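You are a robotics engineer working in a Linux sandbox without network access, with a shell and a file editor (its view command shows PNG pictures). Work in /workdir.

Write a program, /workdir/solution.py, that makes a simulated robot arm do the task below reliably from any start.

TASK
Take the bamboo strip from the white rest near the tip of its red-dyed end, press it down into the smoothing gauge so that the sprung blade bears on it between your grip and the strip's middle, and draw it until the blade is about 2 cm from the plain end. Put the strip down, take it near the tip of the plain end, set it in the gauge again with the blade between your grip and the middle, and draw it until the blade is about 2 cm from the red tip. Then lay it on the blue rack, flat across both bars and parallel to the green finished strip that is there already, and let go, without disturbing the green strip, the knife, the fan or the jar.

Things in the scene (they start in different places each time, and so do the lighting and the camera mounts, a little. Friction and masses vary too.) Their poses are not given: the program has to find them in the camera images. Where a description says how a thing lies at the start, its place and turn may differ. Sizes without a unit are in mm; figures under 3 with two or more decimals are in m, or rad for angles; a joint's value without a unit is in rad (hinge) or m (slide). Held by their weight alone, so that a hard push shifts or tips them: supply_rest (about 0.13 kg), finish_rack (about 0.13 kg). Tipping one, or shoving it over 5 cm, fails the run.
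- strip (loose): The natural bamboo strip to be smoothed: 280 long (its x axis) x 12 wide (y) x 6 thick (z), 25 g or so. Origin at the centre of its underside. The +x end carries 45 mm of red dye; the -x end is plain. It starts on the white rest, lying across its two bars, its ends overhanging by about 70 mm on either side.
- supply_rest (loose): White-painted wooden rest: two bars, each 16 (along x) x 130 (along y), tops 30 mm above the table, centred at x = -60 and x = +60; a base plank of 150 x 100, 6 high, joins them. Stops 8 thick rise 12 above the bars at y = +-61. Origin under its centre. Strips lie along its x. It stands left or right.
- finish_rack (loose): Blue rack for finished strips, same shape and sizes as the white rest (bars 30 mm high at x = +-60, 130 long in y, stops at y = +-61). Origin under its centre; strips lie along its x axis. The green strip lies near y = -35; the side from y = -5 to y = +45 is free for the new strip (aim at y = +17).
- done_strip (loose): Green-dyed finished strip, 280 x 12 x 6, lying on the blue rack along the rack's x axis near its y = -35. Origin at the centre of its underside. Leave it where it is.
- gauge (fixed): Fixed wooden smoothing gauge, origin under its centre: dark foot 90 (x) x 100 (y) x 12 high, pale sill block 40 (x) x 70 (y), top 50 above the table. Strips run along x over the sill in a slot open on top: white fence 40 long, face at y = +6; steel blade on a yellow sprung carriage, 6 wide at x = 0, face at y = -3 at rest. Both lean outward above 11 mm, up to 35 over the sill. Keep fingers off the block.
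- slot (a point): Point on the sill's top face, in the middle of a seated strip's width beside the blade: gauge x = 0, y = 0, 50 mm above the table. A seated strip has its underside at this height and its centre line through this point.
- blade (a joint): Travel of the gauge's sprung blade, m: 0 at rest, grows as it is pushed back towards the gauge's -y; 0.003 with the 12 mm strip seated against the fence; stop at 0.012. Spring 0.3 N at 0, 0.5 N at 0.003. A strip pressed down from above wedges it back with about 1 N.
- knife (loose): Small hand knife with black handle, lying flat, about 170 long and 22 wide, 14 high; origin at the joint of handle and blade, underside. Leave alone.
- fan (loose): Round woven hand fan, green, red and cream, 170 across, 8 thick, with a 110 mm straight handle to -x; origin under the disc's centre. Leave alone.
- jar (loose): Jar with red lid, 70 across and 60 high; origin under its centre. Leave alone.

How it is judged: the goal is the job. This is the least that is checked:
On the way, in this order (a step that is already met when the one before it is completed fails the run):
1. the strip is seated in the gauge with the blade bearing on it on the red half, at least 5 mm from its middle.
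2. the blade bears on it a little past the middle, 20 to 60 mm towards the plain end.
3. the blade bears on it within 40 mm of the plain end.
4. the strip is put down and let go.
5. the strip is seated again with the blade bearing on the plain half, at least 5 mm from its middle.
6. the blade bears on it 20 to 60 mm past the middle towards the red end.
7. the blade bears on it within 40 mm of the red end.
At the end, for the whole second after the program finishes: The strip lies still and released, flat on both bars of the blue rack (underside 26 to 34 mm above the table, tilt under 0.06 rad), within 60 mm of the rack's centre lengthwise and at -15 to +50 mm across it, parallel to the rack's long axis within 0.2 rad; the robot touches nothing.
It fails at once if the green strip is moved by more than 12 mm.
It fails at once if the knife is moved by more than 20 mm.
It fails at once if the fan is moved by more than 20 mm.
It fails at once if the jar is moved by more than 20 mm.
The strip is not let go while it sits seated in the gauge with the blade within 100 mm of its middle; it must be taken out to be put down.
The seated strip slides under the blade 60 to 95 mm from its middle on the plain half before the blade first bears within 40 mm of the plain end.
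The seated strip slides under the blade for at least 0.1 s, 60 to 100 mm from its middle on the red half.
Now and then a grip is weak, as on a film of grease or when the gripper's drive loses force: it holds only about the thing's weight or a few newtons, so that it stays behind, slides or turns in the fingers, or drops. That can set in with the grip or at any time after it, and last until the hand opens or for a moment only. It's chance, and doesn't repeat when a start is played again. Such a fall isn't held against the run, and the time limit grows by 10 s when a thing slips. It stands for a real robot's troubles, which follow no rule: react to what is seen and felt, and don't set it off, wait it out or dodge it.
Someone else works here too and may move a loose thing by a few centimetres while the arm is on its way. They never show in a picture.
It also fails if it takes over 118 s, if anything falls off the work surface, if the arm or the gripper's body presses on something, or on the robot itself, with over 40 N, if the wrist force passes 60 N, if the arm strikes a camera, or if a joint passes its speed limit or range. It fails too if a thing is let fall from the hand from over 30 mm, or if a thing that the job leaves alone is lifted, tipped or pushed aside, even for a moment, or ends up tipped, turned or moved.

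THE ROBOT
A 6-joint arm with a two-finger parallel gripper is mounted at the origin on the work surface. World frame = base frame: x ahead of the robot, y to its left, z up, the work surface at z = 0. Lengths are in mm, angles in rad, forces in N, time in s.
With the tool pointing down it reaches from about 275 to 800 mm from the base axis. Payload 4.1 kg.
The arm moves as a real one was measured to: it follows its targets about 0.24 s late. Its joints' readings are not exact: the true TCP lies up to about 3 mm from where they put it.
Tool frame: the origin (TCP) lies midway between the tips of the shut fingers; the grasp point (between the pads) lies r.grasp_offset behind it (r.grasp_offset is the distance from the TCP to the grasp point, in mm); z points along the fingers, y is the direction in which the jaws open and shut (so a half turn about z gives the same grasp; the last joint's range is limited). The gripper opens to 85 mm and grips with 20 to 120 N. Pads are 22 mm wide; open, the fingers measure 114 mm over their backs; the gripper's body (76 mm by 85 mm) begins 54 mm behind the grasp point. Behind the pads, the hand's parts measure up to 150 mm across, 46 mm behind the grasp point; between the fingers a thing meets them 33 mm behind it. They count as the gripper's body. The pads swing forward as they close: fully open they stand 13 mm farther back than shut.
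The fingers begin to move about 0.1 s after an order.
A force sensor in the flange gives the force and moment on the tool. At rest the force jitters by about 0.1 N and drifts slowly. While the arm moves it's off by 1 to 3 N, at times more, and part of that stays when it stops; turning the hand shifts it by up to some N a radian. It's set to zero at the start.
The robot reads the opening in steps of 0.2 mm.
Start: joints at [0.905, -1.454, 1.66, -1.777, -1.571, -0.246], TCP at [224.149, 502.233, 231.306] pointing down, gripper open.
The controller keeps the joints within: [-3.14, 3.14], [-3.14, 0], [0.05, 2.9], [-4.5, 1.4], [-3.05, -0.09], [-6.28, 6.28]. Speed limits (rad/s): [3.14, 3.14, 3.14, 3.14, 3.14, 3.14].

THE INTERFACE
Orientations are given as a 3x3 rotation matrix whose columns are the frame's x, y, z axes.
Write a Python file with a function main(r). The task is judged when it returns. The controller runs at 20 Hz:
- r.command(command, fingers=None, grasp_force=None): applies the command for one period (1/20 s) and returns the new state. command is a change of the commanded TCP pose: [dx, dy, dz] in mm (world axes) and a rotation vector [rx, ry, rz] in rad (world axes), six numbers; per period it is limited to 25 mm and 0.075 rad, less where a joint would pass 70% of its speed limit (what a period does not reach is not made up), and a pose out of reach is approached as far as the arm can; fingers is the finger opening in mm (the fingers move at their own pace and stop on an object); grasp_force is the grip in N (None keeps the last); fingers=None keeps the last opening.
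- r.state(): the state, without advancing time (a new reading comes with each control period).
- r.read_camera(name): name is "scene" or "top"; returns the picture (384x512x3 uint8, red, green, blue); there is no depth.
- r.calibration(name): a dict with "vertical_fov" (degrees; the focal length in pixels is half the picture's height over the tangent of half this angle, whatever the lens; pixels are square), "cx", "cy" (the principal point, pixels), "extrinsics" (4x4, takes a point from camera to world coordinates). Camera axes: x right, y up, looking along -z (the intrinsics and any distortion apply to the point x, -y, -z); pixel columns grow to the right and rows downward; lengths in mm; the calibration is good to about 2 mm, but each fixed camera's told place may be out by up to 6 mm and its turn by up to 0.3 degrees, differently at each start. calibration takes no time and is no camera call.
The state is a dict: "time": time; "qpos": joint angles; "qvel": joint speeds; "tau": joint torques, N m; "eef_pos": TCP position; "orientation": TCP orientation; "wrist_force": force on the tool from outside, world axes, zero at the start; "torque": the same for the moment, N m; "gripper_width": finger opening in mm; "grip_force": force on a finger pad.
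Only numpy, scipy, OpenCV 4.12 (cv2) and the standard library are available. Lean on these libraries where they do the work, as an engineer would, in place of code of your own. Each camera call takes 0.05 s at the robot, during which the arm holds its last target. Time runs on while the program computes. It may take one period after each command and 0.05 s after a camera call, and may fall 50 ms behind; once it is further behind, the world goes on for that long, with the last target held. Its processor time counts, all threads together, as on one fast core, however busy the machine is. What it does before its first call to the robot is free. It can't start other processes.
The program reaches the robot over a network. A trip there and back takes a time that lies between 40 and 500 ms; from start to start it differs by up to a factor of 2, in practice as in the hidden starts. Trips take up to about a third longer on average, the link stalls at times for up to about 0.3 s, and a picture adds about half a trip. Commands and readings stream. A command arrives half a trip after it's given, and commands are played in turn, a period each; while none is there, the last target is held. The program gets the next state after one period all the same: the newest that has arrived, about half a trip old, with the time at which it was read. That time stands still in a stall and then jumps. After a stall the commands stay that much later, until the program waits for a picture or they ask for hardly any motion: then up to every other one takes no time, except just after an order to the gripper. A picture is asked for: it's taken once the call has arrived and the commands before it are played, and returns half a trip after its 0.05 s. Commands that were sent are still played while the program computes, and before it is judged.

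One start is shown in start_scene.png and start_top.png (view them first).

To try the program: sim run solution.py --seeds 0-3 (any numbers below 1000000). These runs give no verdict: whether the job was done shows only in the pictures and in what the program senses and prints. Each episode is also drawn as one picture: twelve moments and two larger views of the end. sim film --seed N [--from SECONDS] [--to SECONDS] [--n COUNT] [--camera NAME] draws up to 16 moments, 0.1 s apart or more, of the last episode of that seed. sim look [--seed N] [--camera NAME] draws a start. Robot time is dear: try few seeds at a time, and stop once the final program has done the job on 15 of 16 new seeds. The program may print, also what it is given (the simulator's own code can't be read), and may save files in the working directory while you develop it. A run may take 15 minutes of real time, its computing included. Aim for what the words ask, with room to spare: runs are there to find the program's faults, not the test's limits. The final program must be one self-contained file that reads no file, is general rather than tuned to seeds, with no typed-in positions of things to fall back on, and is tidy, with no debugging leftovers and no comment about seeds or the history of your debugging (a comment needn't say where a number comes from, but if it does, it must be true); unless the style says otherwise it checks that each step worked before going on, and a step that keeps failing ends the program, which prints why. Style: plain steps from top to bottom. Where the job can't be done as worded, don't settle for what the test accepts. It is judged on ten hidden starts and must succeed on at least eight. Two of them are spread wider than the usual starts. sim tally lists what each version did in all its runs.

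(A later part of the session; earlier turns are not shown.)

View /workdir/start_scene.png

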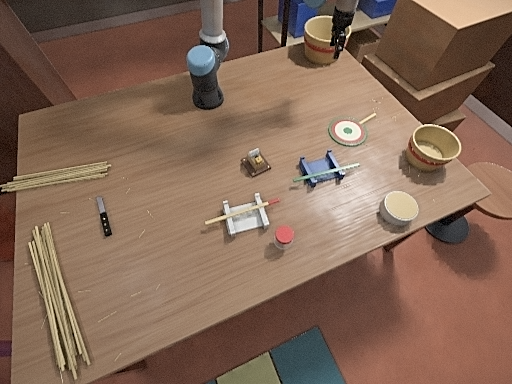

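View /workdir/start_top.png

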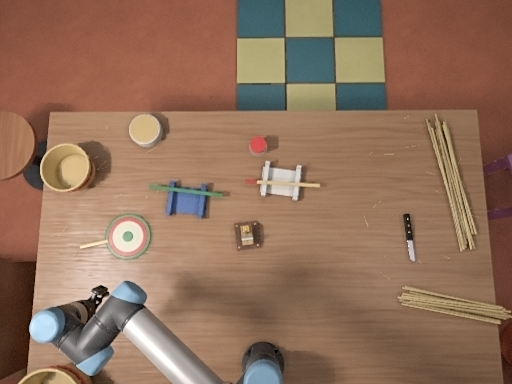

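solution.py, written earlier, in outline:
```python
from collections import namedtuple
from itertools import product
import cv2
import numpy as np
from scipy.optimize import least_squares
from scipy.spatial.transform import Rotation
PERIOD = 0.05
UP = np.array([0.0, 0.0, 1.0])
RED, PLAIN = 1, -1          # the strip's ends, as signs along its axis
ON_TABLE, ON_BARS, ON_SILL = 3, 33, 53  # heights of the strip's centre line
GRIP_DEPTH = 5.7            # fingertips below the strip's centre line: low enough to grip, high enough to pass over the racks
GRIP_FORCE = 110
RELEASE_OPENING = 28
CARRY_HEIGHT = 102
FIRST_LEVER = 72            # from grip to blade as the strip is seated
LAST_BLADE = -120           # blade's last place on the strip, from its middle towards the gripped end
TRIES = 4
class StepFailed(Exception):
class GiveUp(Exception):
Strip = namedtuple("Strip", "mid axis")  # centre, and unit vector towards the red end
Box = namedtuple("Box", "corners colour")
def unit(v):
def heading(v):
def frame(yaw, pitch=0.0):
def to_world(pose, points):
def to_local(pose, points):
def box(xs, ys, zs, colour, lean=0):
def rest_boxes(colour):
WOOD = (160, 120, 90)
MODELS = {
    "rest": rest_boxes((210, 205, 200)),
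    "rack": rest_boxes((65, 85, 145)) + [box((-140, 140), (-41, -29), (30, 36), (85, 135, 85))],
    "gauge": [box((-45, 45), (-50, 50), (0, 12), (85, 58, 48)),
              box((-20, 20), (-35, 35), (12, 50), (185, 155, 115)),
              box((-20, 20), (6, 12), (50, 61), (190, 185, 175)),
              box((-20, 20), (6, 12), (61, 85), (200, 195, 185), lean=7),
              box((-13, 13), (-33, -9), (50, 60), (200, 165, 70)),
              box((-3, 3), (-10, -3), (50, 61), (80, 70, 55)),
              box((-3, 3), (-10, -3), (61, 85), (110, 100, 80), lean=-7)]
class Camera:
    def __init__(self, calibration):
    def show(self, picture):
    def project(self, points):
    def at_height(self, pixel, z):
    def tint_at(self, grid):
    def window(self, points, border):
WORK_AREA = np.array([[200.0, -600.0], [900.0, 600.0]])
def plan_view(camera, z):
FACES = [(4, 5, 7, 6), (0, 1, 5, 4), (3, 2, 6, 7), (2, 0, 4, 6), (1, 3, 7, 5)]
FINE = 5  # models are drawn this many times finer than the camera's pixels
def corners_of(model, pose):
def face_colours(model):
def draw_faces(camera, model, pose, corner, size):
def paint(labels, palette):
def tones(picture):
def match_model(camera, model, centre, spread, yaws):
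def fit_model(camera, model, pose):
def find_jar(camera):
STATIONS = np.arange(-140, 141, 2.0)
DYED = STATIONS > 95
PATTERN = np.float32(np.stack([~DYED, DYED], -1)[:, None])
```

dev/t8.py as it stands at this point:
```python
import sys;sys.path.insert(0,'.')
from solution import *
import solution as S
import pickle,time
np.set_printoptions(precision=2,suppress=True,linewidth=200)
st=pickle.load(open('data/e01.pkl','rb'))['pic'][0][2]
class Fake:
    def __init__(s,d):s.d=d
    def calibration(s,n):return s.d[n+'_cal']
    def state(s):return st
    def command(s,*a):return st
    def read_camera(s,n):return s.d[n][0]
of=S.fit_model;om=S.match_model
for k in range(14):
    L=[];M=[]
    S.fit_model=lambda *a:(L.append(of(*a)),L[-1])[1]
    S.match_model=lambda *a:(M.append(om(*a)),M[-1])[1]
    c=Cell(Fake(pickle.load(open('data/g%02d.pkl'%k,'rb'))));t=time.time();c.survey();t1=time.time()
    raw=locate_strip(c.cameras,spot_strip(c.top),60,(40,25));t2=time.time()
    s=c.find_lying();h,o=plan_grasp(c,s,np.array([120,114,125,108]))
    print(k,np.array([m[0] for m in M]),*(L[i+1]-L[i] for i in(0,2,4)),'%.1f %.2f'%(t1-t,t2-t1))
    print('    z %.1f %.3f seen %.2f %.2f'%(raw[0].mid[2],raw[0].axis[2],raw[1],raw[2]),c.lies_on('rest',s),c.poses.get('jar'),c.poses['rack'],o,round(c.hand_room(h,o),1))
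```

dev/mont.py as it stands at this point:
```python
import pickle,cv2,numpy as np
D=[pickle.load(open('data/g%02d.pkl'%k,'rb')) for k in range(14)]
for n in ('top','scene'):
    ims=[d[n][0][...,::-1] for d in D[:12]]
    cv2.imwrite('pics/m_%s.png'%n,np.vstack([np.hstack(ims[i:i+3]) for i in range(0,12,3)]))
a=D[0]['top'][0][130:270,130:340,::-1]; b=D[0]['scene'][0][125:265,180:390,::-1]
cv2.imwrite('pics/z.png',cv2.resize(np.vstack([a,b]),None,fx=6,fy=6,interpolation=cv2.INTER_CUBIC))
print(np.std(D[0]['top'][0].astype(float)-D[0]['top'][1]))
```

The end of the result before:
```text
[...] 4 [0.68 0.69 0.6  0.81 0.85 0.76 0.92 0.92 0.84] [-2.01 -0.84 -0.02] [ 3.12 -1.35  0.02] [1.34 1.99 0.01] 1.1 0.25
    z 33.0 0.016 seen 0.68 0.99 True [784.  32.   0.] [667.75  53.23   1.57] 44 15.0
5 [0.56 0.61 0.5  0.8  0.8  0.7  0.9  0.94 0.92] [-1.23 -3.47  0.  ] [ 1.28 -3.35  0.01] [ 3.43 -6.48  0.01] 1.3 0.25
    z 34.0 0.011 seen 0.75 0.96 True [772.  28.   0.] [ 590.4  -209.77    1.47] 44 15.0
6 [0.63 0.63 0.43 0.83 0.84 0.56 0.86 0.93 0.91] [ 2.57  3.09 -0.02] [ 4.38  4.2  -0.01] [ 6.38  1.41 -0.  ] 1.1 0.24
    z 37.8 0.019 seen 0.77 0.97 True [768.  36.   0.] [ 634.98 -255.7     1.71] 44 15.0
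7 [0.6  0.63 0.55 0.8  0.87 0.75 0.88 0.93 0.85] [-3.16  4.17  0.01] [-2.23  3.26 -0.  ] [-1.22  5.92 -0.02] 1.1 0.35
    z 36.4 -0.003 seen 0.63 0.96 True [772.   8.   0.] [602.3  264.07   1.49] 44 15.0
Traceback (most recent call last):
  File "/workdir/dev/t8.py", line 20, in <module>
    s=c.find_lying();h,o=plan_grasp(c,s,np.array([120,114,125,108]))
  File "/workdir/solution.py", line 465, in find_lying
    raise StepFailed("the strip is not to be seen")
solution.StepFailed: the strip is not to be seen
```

```bash
cd /workdir; sed -i 's/    s=c.find_lying();h,o=/    print(spot_strip(c.top),raw);s=raw[0];h,o=/' dev/t8.py;  sed -i 's/for k in range(14)/for k in range(8,14)/' dev/t8.py; OMP_NUM_THREADS=1 python3 dev/t8.py; python3 - <<'E'
import sys;sys.path.insert(0,'.')
from solution import *
import pickle
o=[]
for k in (6,8,11):
    d=pickle.load(open('data/g%02d.pkl'%k,'rb'));row=[]
    for n in('top','scene'):
        c=Camera(d[n+'_cal']);c.show(d[n][0]);row.append(c.tint[90:290,80:430]*600+100)
    o.append(np.hstack(row))
cv2.imwrite('pics/z.png',cv2.resize(np.vstack(o).clip(0,255).astype(np.uint8),None,fx=2.3,fy=2.3))
E
```

View /workdir/pics/z.png

```text
Strip(mid=array([356.8 , 578.83,  25.  ]), axis=array([-1.  , -0.06, -0.  ])) (Strip(mid=array([357.62, 581.93,  12.18]), axis=array([-1.  , -0.05,  0.02])), np.float32(0.5245781), np.float32(0.1999357))
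8 [0.6  0.63 0.5  0.8  0.82 0.75 0.9  0.94 0.92] [ 9.35  0.43 -0.  ] [ 9.04 -1.7   0.  ] [ 7.22 -3.54 -0.  ] 1.6 0.43
    z 12.2 0.023 seen 0.52 0.20 False [852.  88.   0.] [ 706.09 -112.48    1.5 ] 44 15.0
Strip(mid=array([537.39, 164.3 ,  25.  ]), axis=array([-0.15,  0.99, -0.  ])) (Strip(mid=array([535.63, 161.  ,  36.94]), axis=array([-0.14,  0.99,  0.01])), np.float32(0.74140304), np.float32(0.9622957))
9 [0.55 0.56 0.58 0.8  0.83 0.75 0.89 0.94 0.93] [-10.75   1.83  -0.02] [-9.3   1.69 -0.01] [-7.26  0.29  0.01] 1.2 0.24
    z 36.9 0.013 seen 0.74 0.96 False [736.   8.   0.] [ 665.19 -269.11    1.4 ] 44 15.0
Strip(mid=array([628.09, -68.72,  25.  ]), axis=array([-0.07,  1.  , -0.  ])) (Strip(mid=array([625.28, -66.91,  35.53]), axis=array([-0.07,  1.  ,  0.  ])), np.float32(0.7669902), np.float32(0.9720414))
10 [0.62 0.63 0.55 0.8  0.85 0.75 0.89 0.92 0.88] [ 2.87  3.65 -0.01] [4.74 1.13 0.01] [ 4.42  6.26 -0.  ] 1.0 0.38
    z 35.5 0.002 seen 0.77 0.97 False [796. -12.   0.] [667.81 171.44   1.5 ] 44 9.5
Strip(mid=array([454.18, 479.37,  25.  ]), axis=array([ 0.67, -0.75, -0.  ])) (Strip(mid=array([452.4 , 487.12,  10.12]), axis=array([ 0.64, -0.76,  0.11])), np.float32(0.5535433), np.float32(0.9657523))
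11 [0.63 0.64 0.58 0.8  0.81 0.74 0.93 0.94 0.93] [ 3.75 -4.2   0.01] [ 4.04 -4.2  -0.  ] [ 4.57 -2.92  0.  ] 1.8 0.43
    z 10.1 0.108 seen 0.55 0.97 False [716. -40.   0.] [ 581.67 -279.98    1.59] 44 15.0
Strip(mid=array([ 544.11, -135.3 ,   25.  ]), axis=array([ 0.17,  0.99, -0.  ])) (Strip(mid=array([ 542.35, -131.95,   35.18]), axis=array([ 0.17,  0.99, -0.  ])), np.float32(0.6636517), np.float32(0.99041915))
12 [0.64 0.68 0.62 0.82 0.87 0.79 0.93 0.93 0.89] [ 5.29 -6.93 -0.  ] [ 6.42 -6.74  0.  ] [ 4.35 -6.86 -0.01] 1.7 0.43
    z 35.2 -0.001 seen 0.66 0.99 False [784.   8.   0.] [657.71 170.38   1.6 ] 44 15.0
Strip(mid=array([599.12, 383.21,  25.  ]), axis=array([-0.27,  0.96, -0.  ])) (Strip(mid=array([608.07, 325.56,  70.45]), axis=array([-0.08,  0.99, -0.08])), np.float32(0.9463387), np.float32(0.9876495))
13 [0.62 0.67 0.47 0.86 0.86 0.77 0.88 0.93 0.88] [-5.24 -3.97 -0.01] [-4.22 -4.87 -0.01] [-4.15 -2.35 -0.01] 1.2 0.28
    z 70.5 -0.083 seen 0.95 0.99 False [732. -68.   0.] [585.5  243.66   1.68] 44 15.0
```

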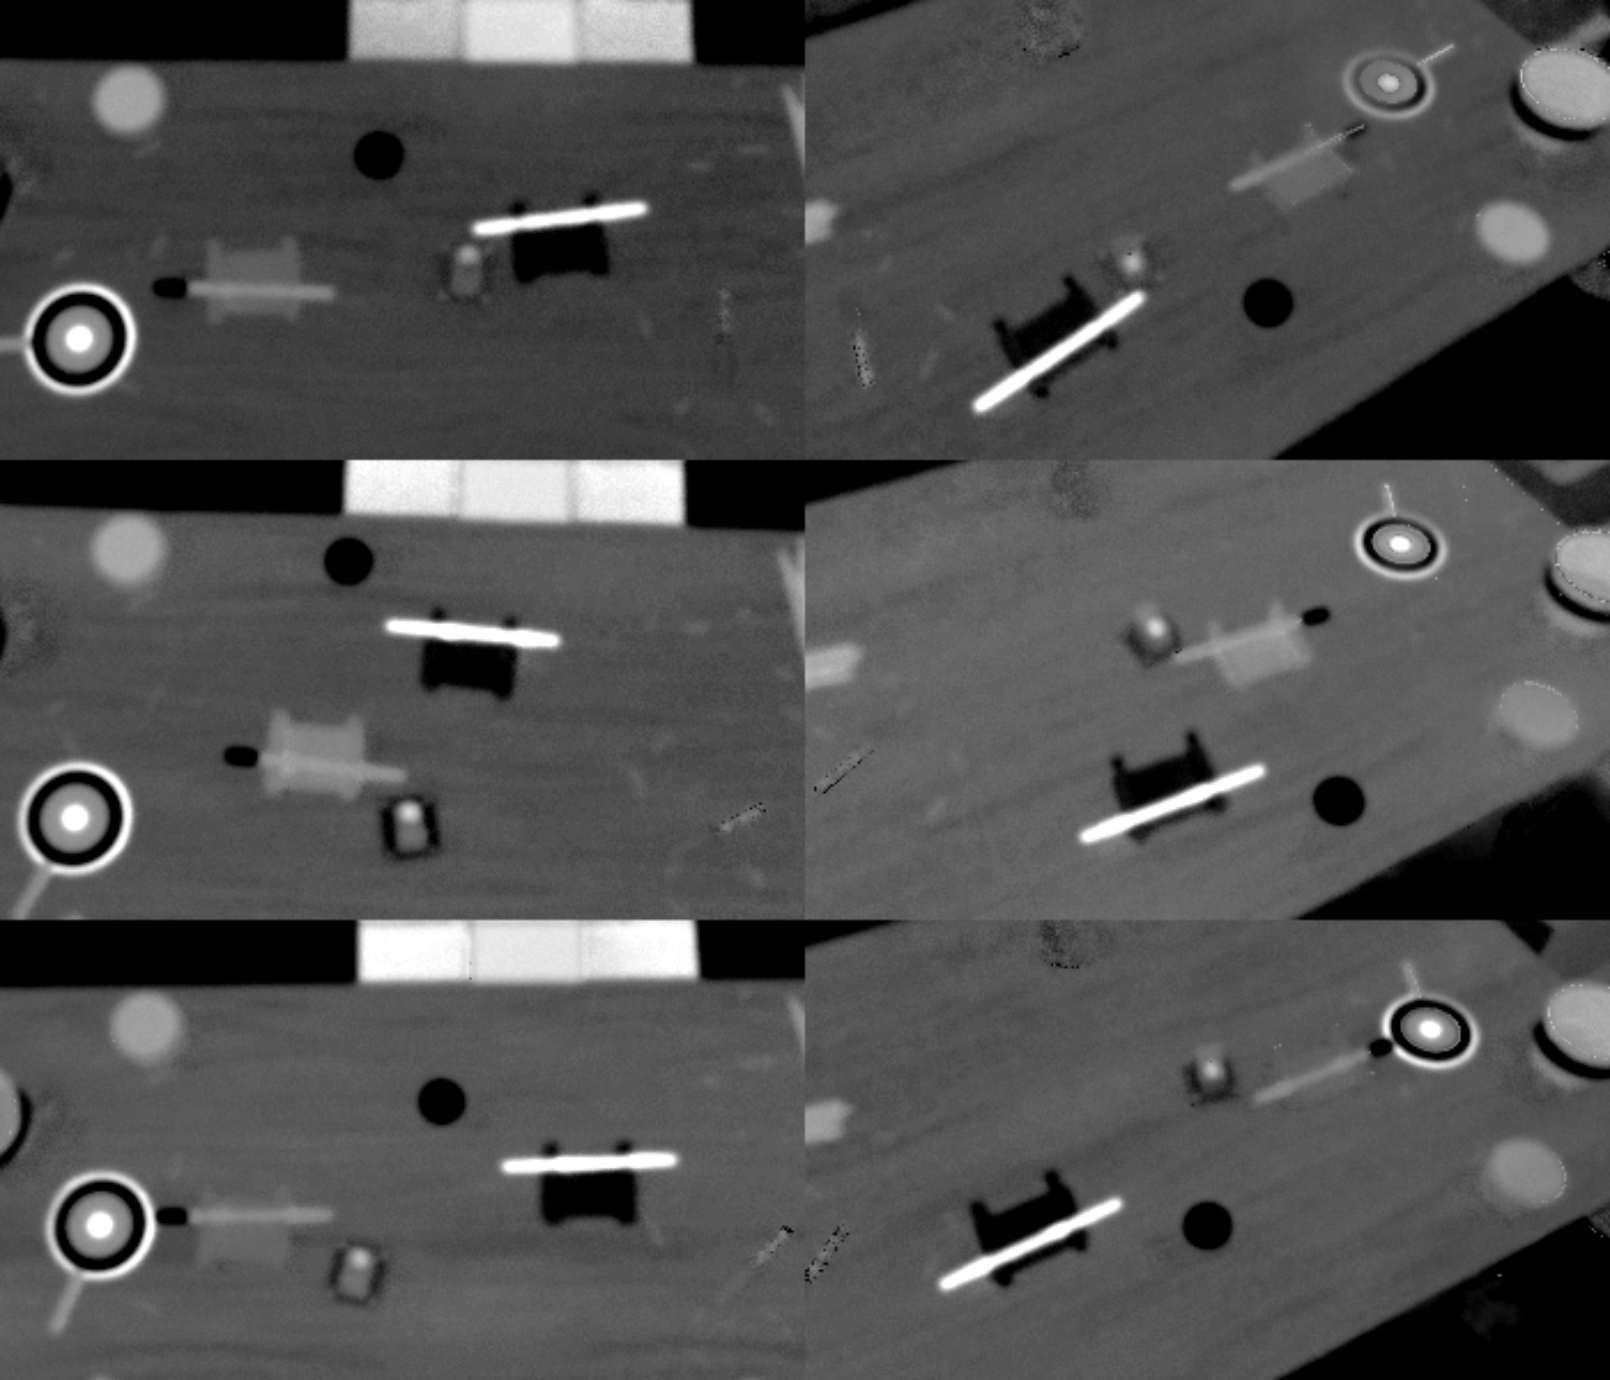

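```bash
cd /workdir; cat > dev/t9.py <<'E'
import sys;sys.path.insert(0,'.')
from solution import *
import pickle
np.set_printoptions(precision=2,suppress=True,linewidth=200)
res=pickle.load(open('dev/poses.pkl','rb'))
SS={0:(4,-10.2,-8.7),1:(-10,11.8,7.7),2:(2,-1.3,10.8),3:(3,11.5,-4.9),4:(4,22.9,10.5),5:(12,20.5,-2.5),6:(10,15.5,-10.2),7:(-2,.2,10.5),8:(-7,14.7,-5),9:(6,25.1,-5.3),10:(3,15.7,-6.9),11:(-2,-17.9,3.1),12:(-6,-3.7,-2.2),13:(-2,16,0)}
for k in range(14):
    d=pickle.load(open('data/g%02d.pkl'%k,'rb'))
    for i,n in enumerate(('top','scene')):
        c=Camera(d[n+'_cal']);c.show(d[n][0]);_,g=plan_view(c,0)
        tab=np.median(cv2.remap(c.picture,c.project(g).astype(np.float32),None,1).reshape(-1,3),0)
        I=c.picture*np.float32(WOOD/tab);Y=cv2.GaussianBlur(cv2.cvtColor(I,cv2.COLOR_RGB2GRAY),(0,0),1.2)+15
        F=np.dstack([I[...,1]-I[...,0],I[...,1]-I[...,2]])/Y[...,None]
        R=res[k]['rest'][i].copy();R[2]%=np.pi;x,y,sl=SS[k]
        def at(pose,pts): return np.median(cv2.remap(F,c.project(to_world(pose,pts))[None].astype(np.float32),None,1)[0],0)
        L=lambda a,b,dy=0,z=35:[[x+s,y+sl*s/140+dy,z] for s in np.linspace(a,b,9)]
        K=res[k]['rack'][i]
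        print(k,n[0],tab,'strip/t',at(R,L(-130,-90)),'strip/w',at(R,L(-40,40)),'white',at(R,L(-40,40,-30 if y>0 else 30,6)),'table',at(R,L(-130,-95,35,0)),'red',at(R,L(108,128)),'green',at(K,[[s,-35,35] for s in(-110,-100,100,110)]),'blue',at(K,[[0,20,6]]))
E
python3 dev/t9.py
```

```text
0 t [152.41 119.33  90.26] strip/t [-0.2   0.22] strip/w [-0.13  0.16] white [-0.07  0.05] table [-0.29  0.22] red [-0.71  0.11] green [-0.07  0.23] blue [ 0.14 -0.34]
0 s [158.11 128.63 101.78] strip/t [-0.19  0.22] strip/w [-0.15  0.18] white [-0.08  0.07] table [-0.29  0.23] red [-0.65  0.11] green [0.11 0.26] blue [ 0.16 -0.35]
1 t [160.62 124.69  94.85] strip/t [-0.19  0.22] strip/w [-0.13  0.16] white [-0.06  0.05] table [-0.31  0.24] red [-0.69  0.1 ] green [0.07 0.26] blue [ 0.19 -0.39]
1 s [150.56 124.88 100.78] strip/t [-0.21  0.23] strip/w [-0.16  0.18] white [-0.09  0.08] table [-0.26  0.24] red [-0.6   0.13] green [-0.01  0.23] blue [ 0.08 -0.27]
2 t [136.17 103.96  79.49] strip/t [-0.18  0.23] strip/w [-0.12  0.17] white [-0.06  0.05] table [-0.3   0.23] red [-0.69  0.11] green [0.11 0.26] blue [ 0.13 -0.35]
2 s [156.06 125.66 100.32] strip/t [-0.19  0.23] strip/w [-0.14  0.18] white [-0.08  0.09] table [-0.29  0.24] red [-0.67  0.11] green [0.07 0.28] blue [ 0.15 -0.34]
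3 t [156.6  122.    94.92] strip/t [-0.18  0.24] strip/w [-0.13  0.19] white [-0.06  0.07] table [-0.3   0.23] red [-0.67  0.12] green [0.07 0.27] blue [ 0.16 -0.34]
3 s [168.58 137.25 109.38] strip/t [-0.19  0.23] strip/w [-0.15  0.19] white [-0.07  0.09] table [-0.28  0.23] red [-0.66  0.11] green [0.07 0.26] blue [ 0.16 -0.33]
4 t [154.55 121.19  94.94] strip/t [-0.2   0.24] strip/w [-0.14  0.2 ] white [-0.07  0.09] table [-0.3   0.23] red [-0.67  0.13] green [0.06 0.29] blue [ 0.19 -0.33]
4 s [153.79 125.59 101.64] strip/t [-0.21  0.24] strip/w [-0.17  0.21] white [-0.09  0.1 ] table [-0.24  0.23] red [-0.63  0.13] green [0.03 0.25] blue [ 0.1  -0.26]
5 t [135.21 103.53  82.14] strip/t [-0.16  0.25] strip/w [-0.11  0.21] white [-0.04  0.09] table [-0.28  0.22] red [-0.65  0.12] green [0.13 0.3 ] blue [ 0.19 -0.36]
5 s [146.32 115.68  94.63] strip/t [-0.17  0.24] strip/w [-0.13  0.21] white [-0.05  0.1 ] table [-0.21  0.23] red [-0.66  0.14] green [0.13 0.29] blue [ 0.11 -0.25]
6 t [147.75 113.4   88.  ] strip/t [-0.17  0.22] strip/w [-0.13  0.19] white [-0.08  0.08] table [-0.27  0.21] red [-0.62  0.13] green [0.08 0.27] blue [ 0.06 -0.24]
6 s [166.68 135.46 111.74] strip/t [-0.2   0.24] strip/w [-0.13  0.17] white [-0.1  0.1] table [-0.24  0.21] red [-0.21  0.12] green [0.09 0.28] blue [ 0.06 -0.18]
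7 t [162.75 123.73  98.3 ] strip/t [-0.18  0.25] strip/w [-0.11  0.2 ] white [-0.03  0.1 ] table [-0.31  0.23] red [-0.67  0.12] green [0.06 0.27] blue [ 0.17 -0.3 ]
7 s [161.19 128.73 105.26] strip/t [-0.19  0.24] strip/w [-0.14  0.22] white [-0.06  0.12] table [-0.26  0.23] red [-0.65  0.14] green [-0.    0.24] blue [ 0.06 -0.19]
8 t [139.35 108.09  80.93] strip/t [-0.18  0.21] strip/w [-0.13  0.18] white [-0.05  0.07] table [-0.32  0.22] red [-0.71  0.1 ] green [0.12 0.28] blue [ 0.17 -0.37]
8 s [160.56 133.25 106.92] strip/t [-0.23  0.23] strip/w [-0.17  0.19] white [-0.09  0.11] table [-0.26  0.21] red [-0.51  0.15] green [0.05 0.27] blue [ 0.07 -0.24]
9 t [155.64 120.23  92.49] strip/t [-0.2   0.23] strip/w [-0.14  0.19] white [-0.07  0.06] table [-0.3   0.22] red [-0.65  0.11] green [0.06 0.28] blue [ 0.16 -0.34]
9 s [168.71 137.83 111.88] strip/t [-0.2   0.23] strip/w [-0.17  0.21] white [-0.09  0.08] table [-0.28  0.24] red [-0.61  0.13] green [0.09 0.26] blue [ 0.07 -0.2 ]
10 t [138.92 107.48  84.94] strip/t [-0.18  0.24] strip/w [-0.13  0.19] white [-0.07  0.08] table [-0.3   0.22] red [-0.65  0.12] green [0.01 0.27] blue [ 0.14 -0.31]
10 s [164.43 136.03 113.09] strip/t [-0.21  0.24] strip/w [-0.15  0.2 ] white [-0.09  0.1 ] table [-0.29  0.22] red [-0.59  0.13] green [0.   0.24] blue [ 0.07 -0.21]
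11 t [163.03 126.16  92.92] strip/t [-0.18  0.2 ] strip/w [-0.12  0.14] white [-0.06  0.02] table [-0.31  0.22] red [-0.58  0.09] green [0.06 0.26] blue [ 0.17 -0.4 ]
11 s [166.09 132.77 103.68] strip/t [-0.2   0.21] strip/w [-0.14  0.15] white [-0.1   0.08] table [-0.27  0.23] red [-0.6   0.11] green [0.07 0.25] blue [ 0.1  -0.31]
12 t [153.16 119.51  90.13] strip/t [-0.2   0.22] strip/w [-0.14  0.16] white [-0.08  0.06] table [-0.31  0.22] red [-0.68  0.11] green [-0.01  0.25] blue [ 0.14 -0.32]
12 s [152.88 124.33  96.32] strip/t [-0.21  0.22] strip/w [-0.14  0.15] white [-0.1   0.08] table [-0.28  0.23] red [-0.52  0.14] green [0.07 0.26] blue [ 0.03 -0.24]
13 t [143.37 113.23  86.09] strip/t [-0.2   0.22] strip/w [-0.15  0.17] white [-0.09  0.04] table [-0.3   0.22] red [-0.64  0.11] green [-0.01  0.22] blue [ 0.07 -0.3 ]
13 s [150.52 125.72  98.88] strip/t [-0.22  0.22] strip/w [-0.16  0.17] white [-0.1   0.06] table [-0.23  0.22] red [-0.67  0.11] green [0.07 0.27] blue [ 0.16 -0.39]
```

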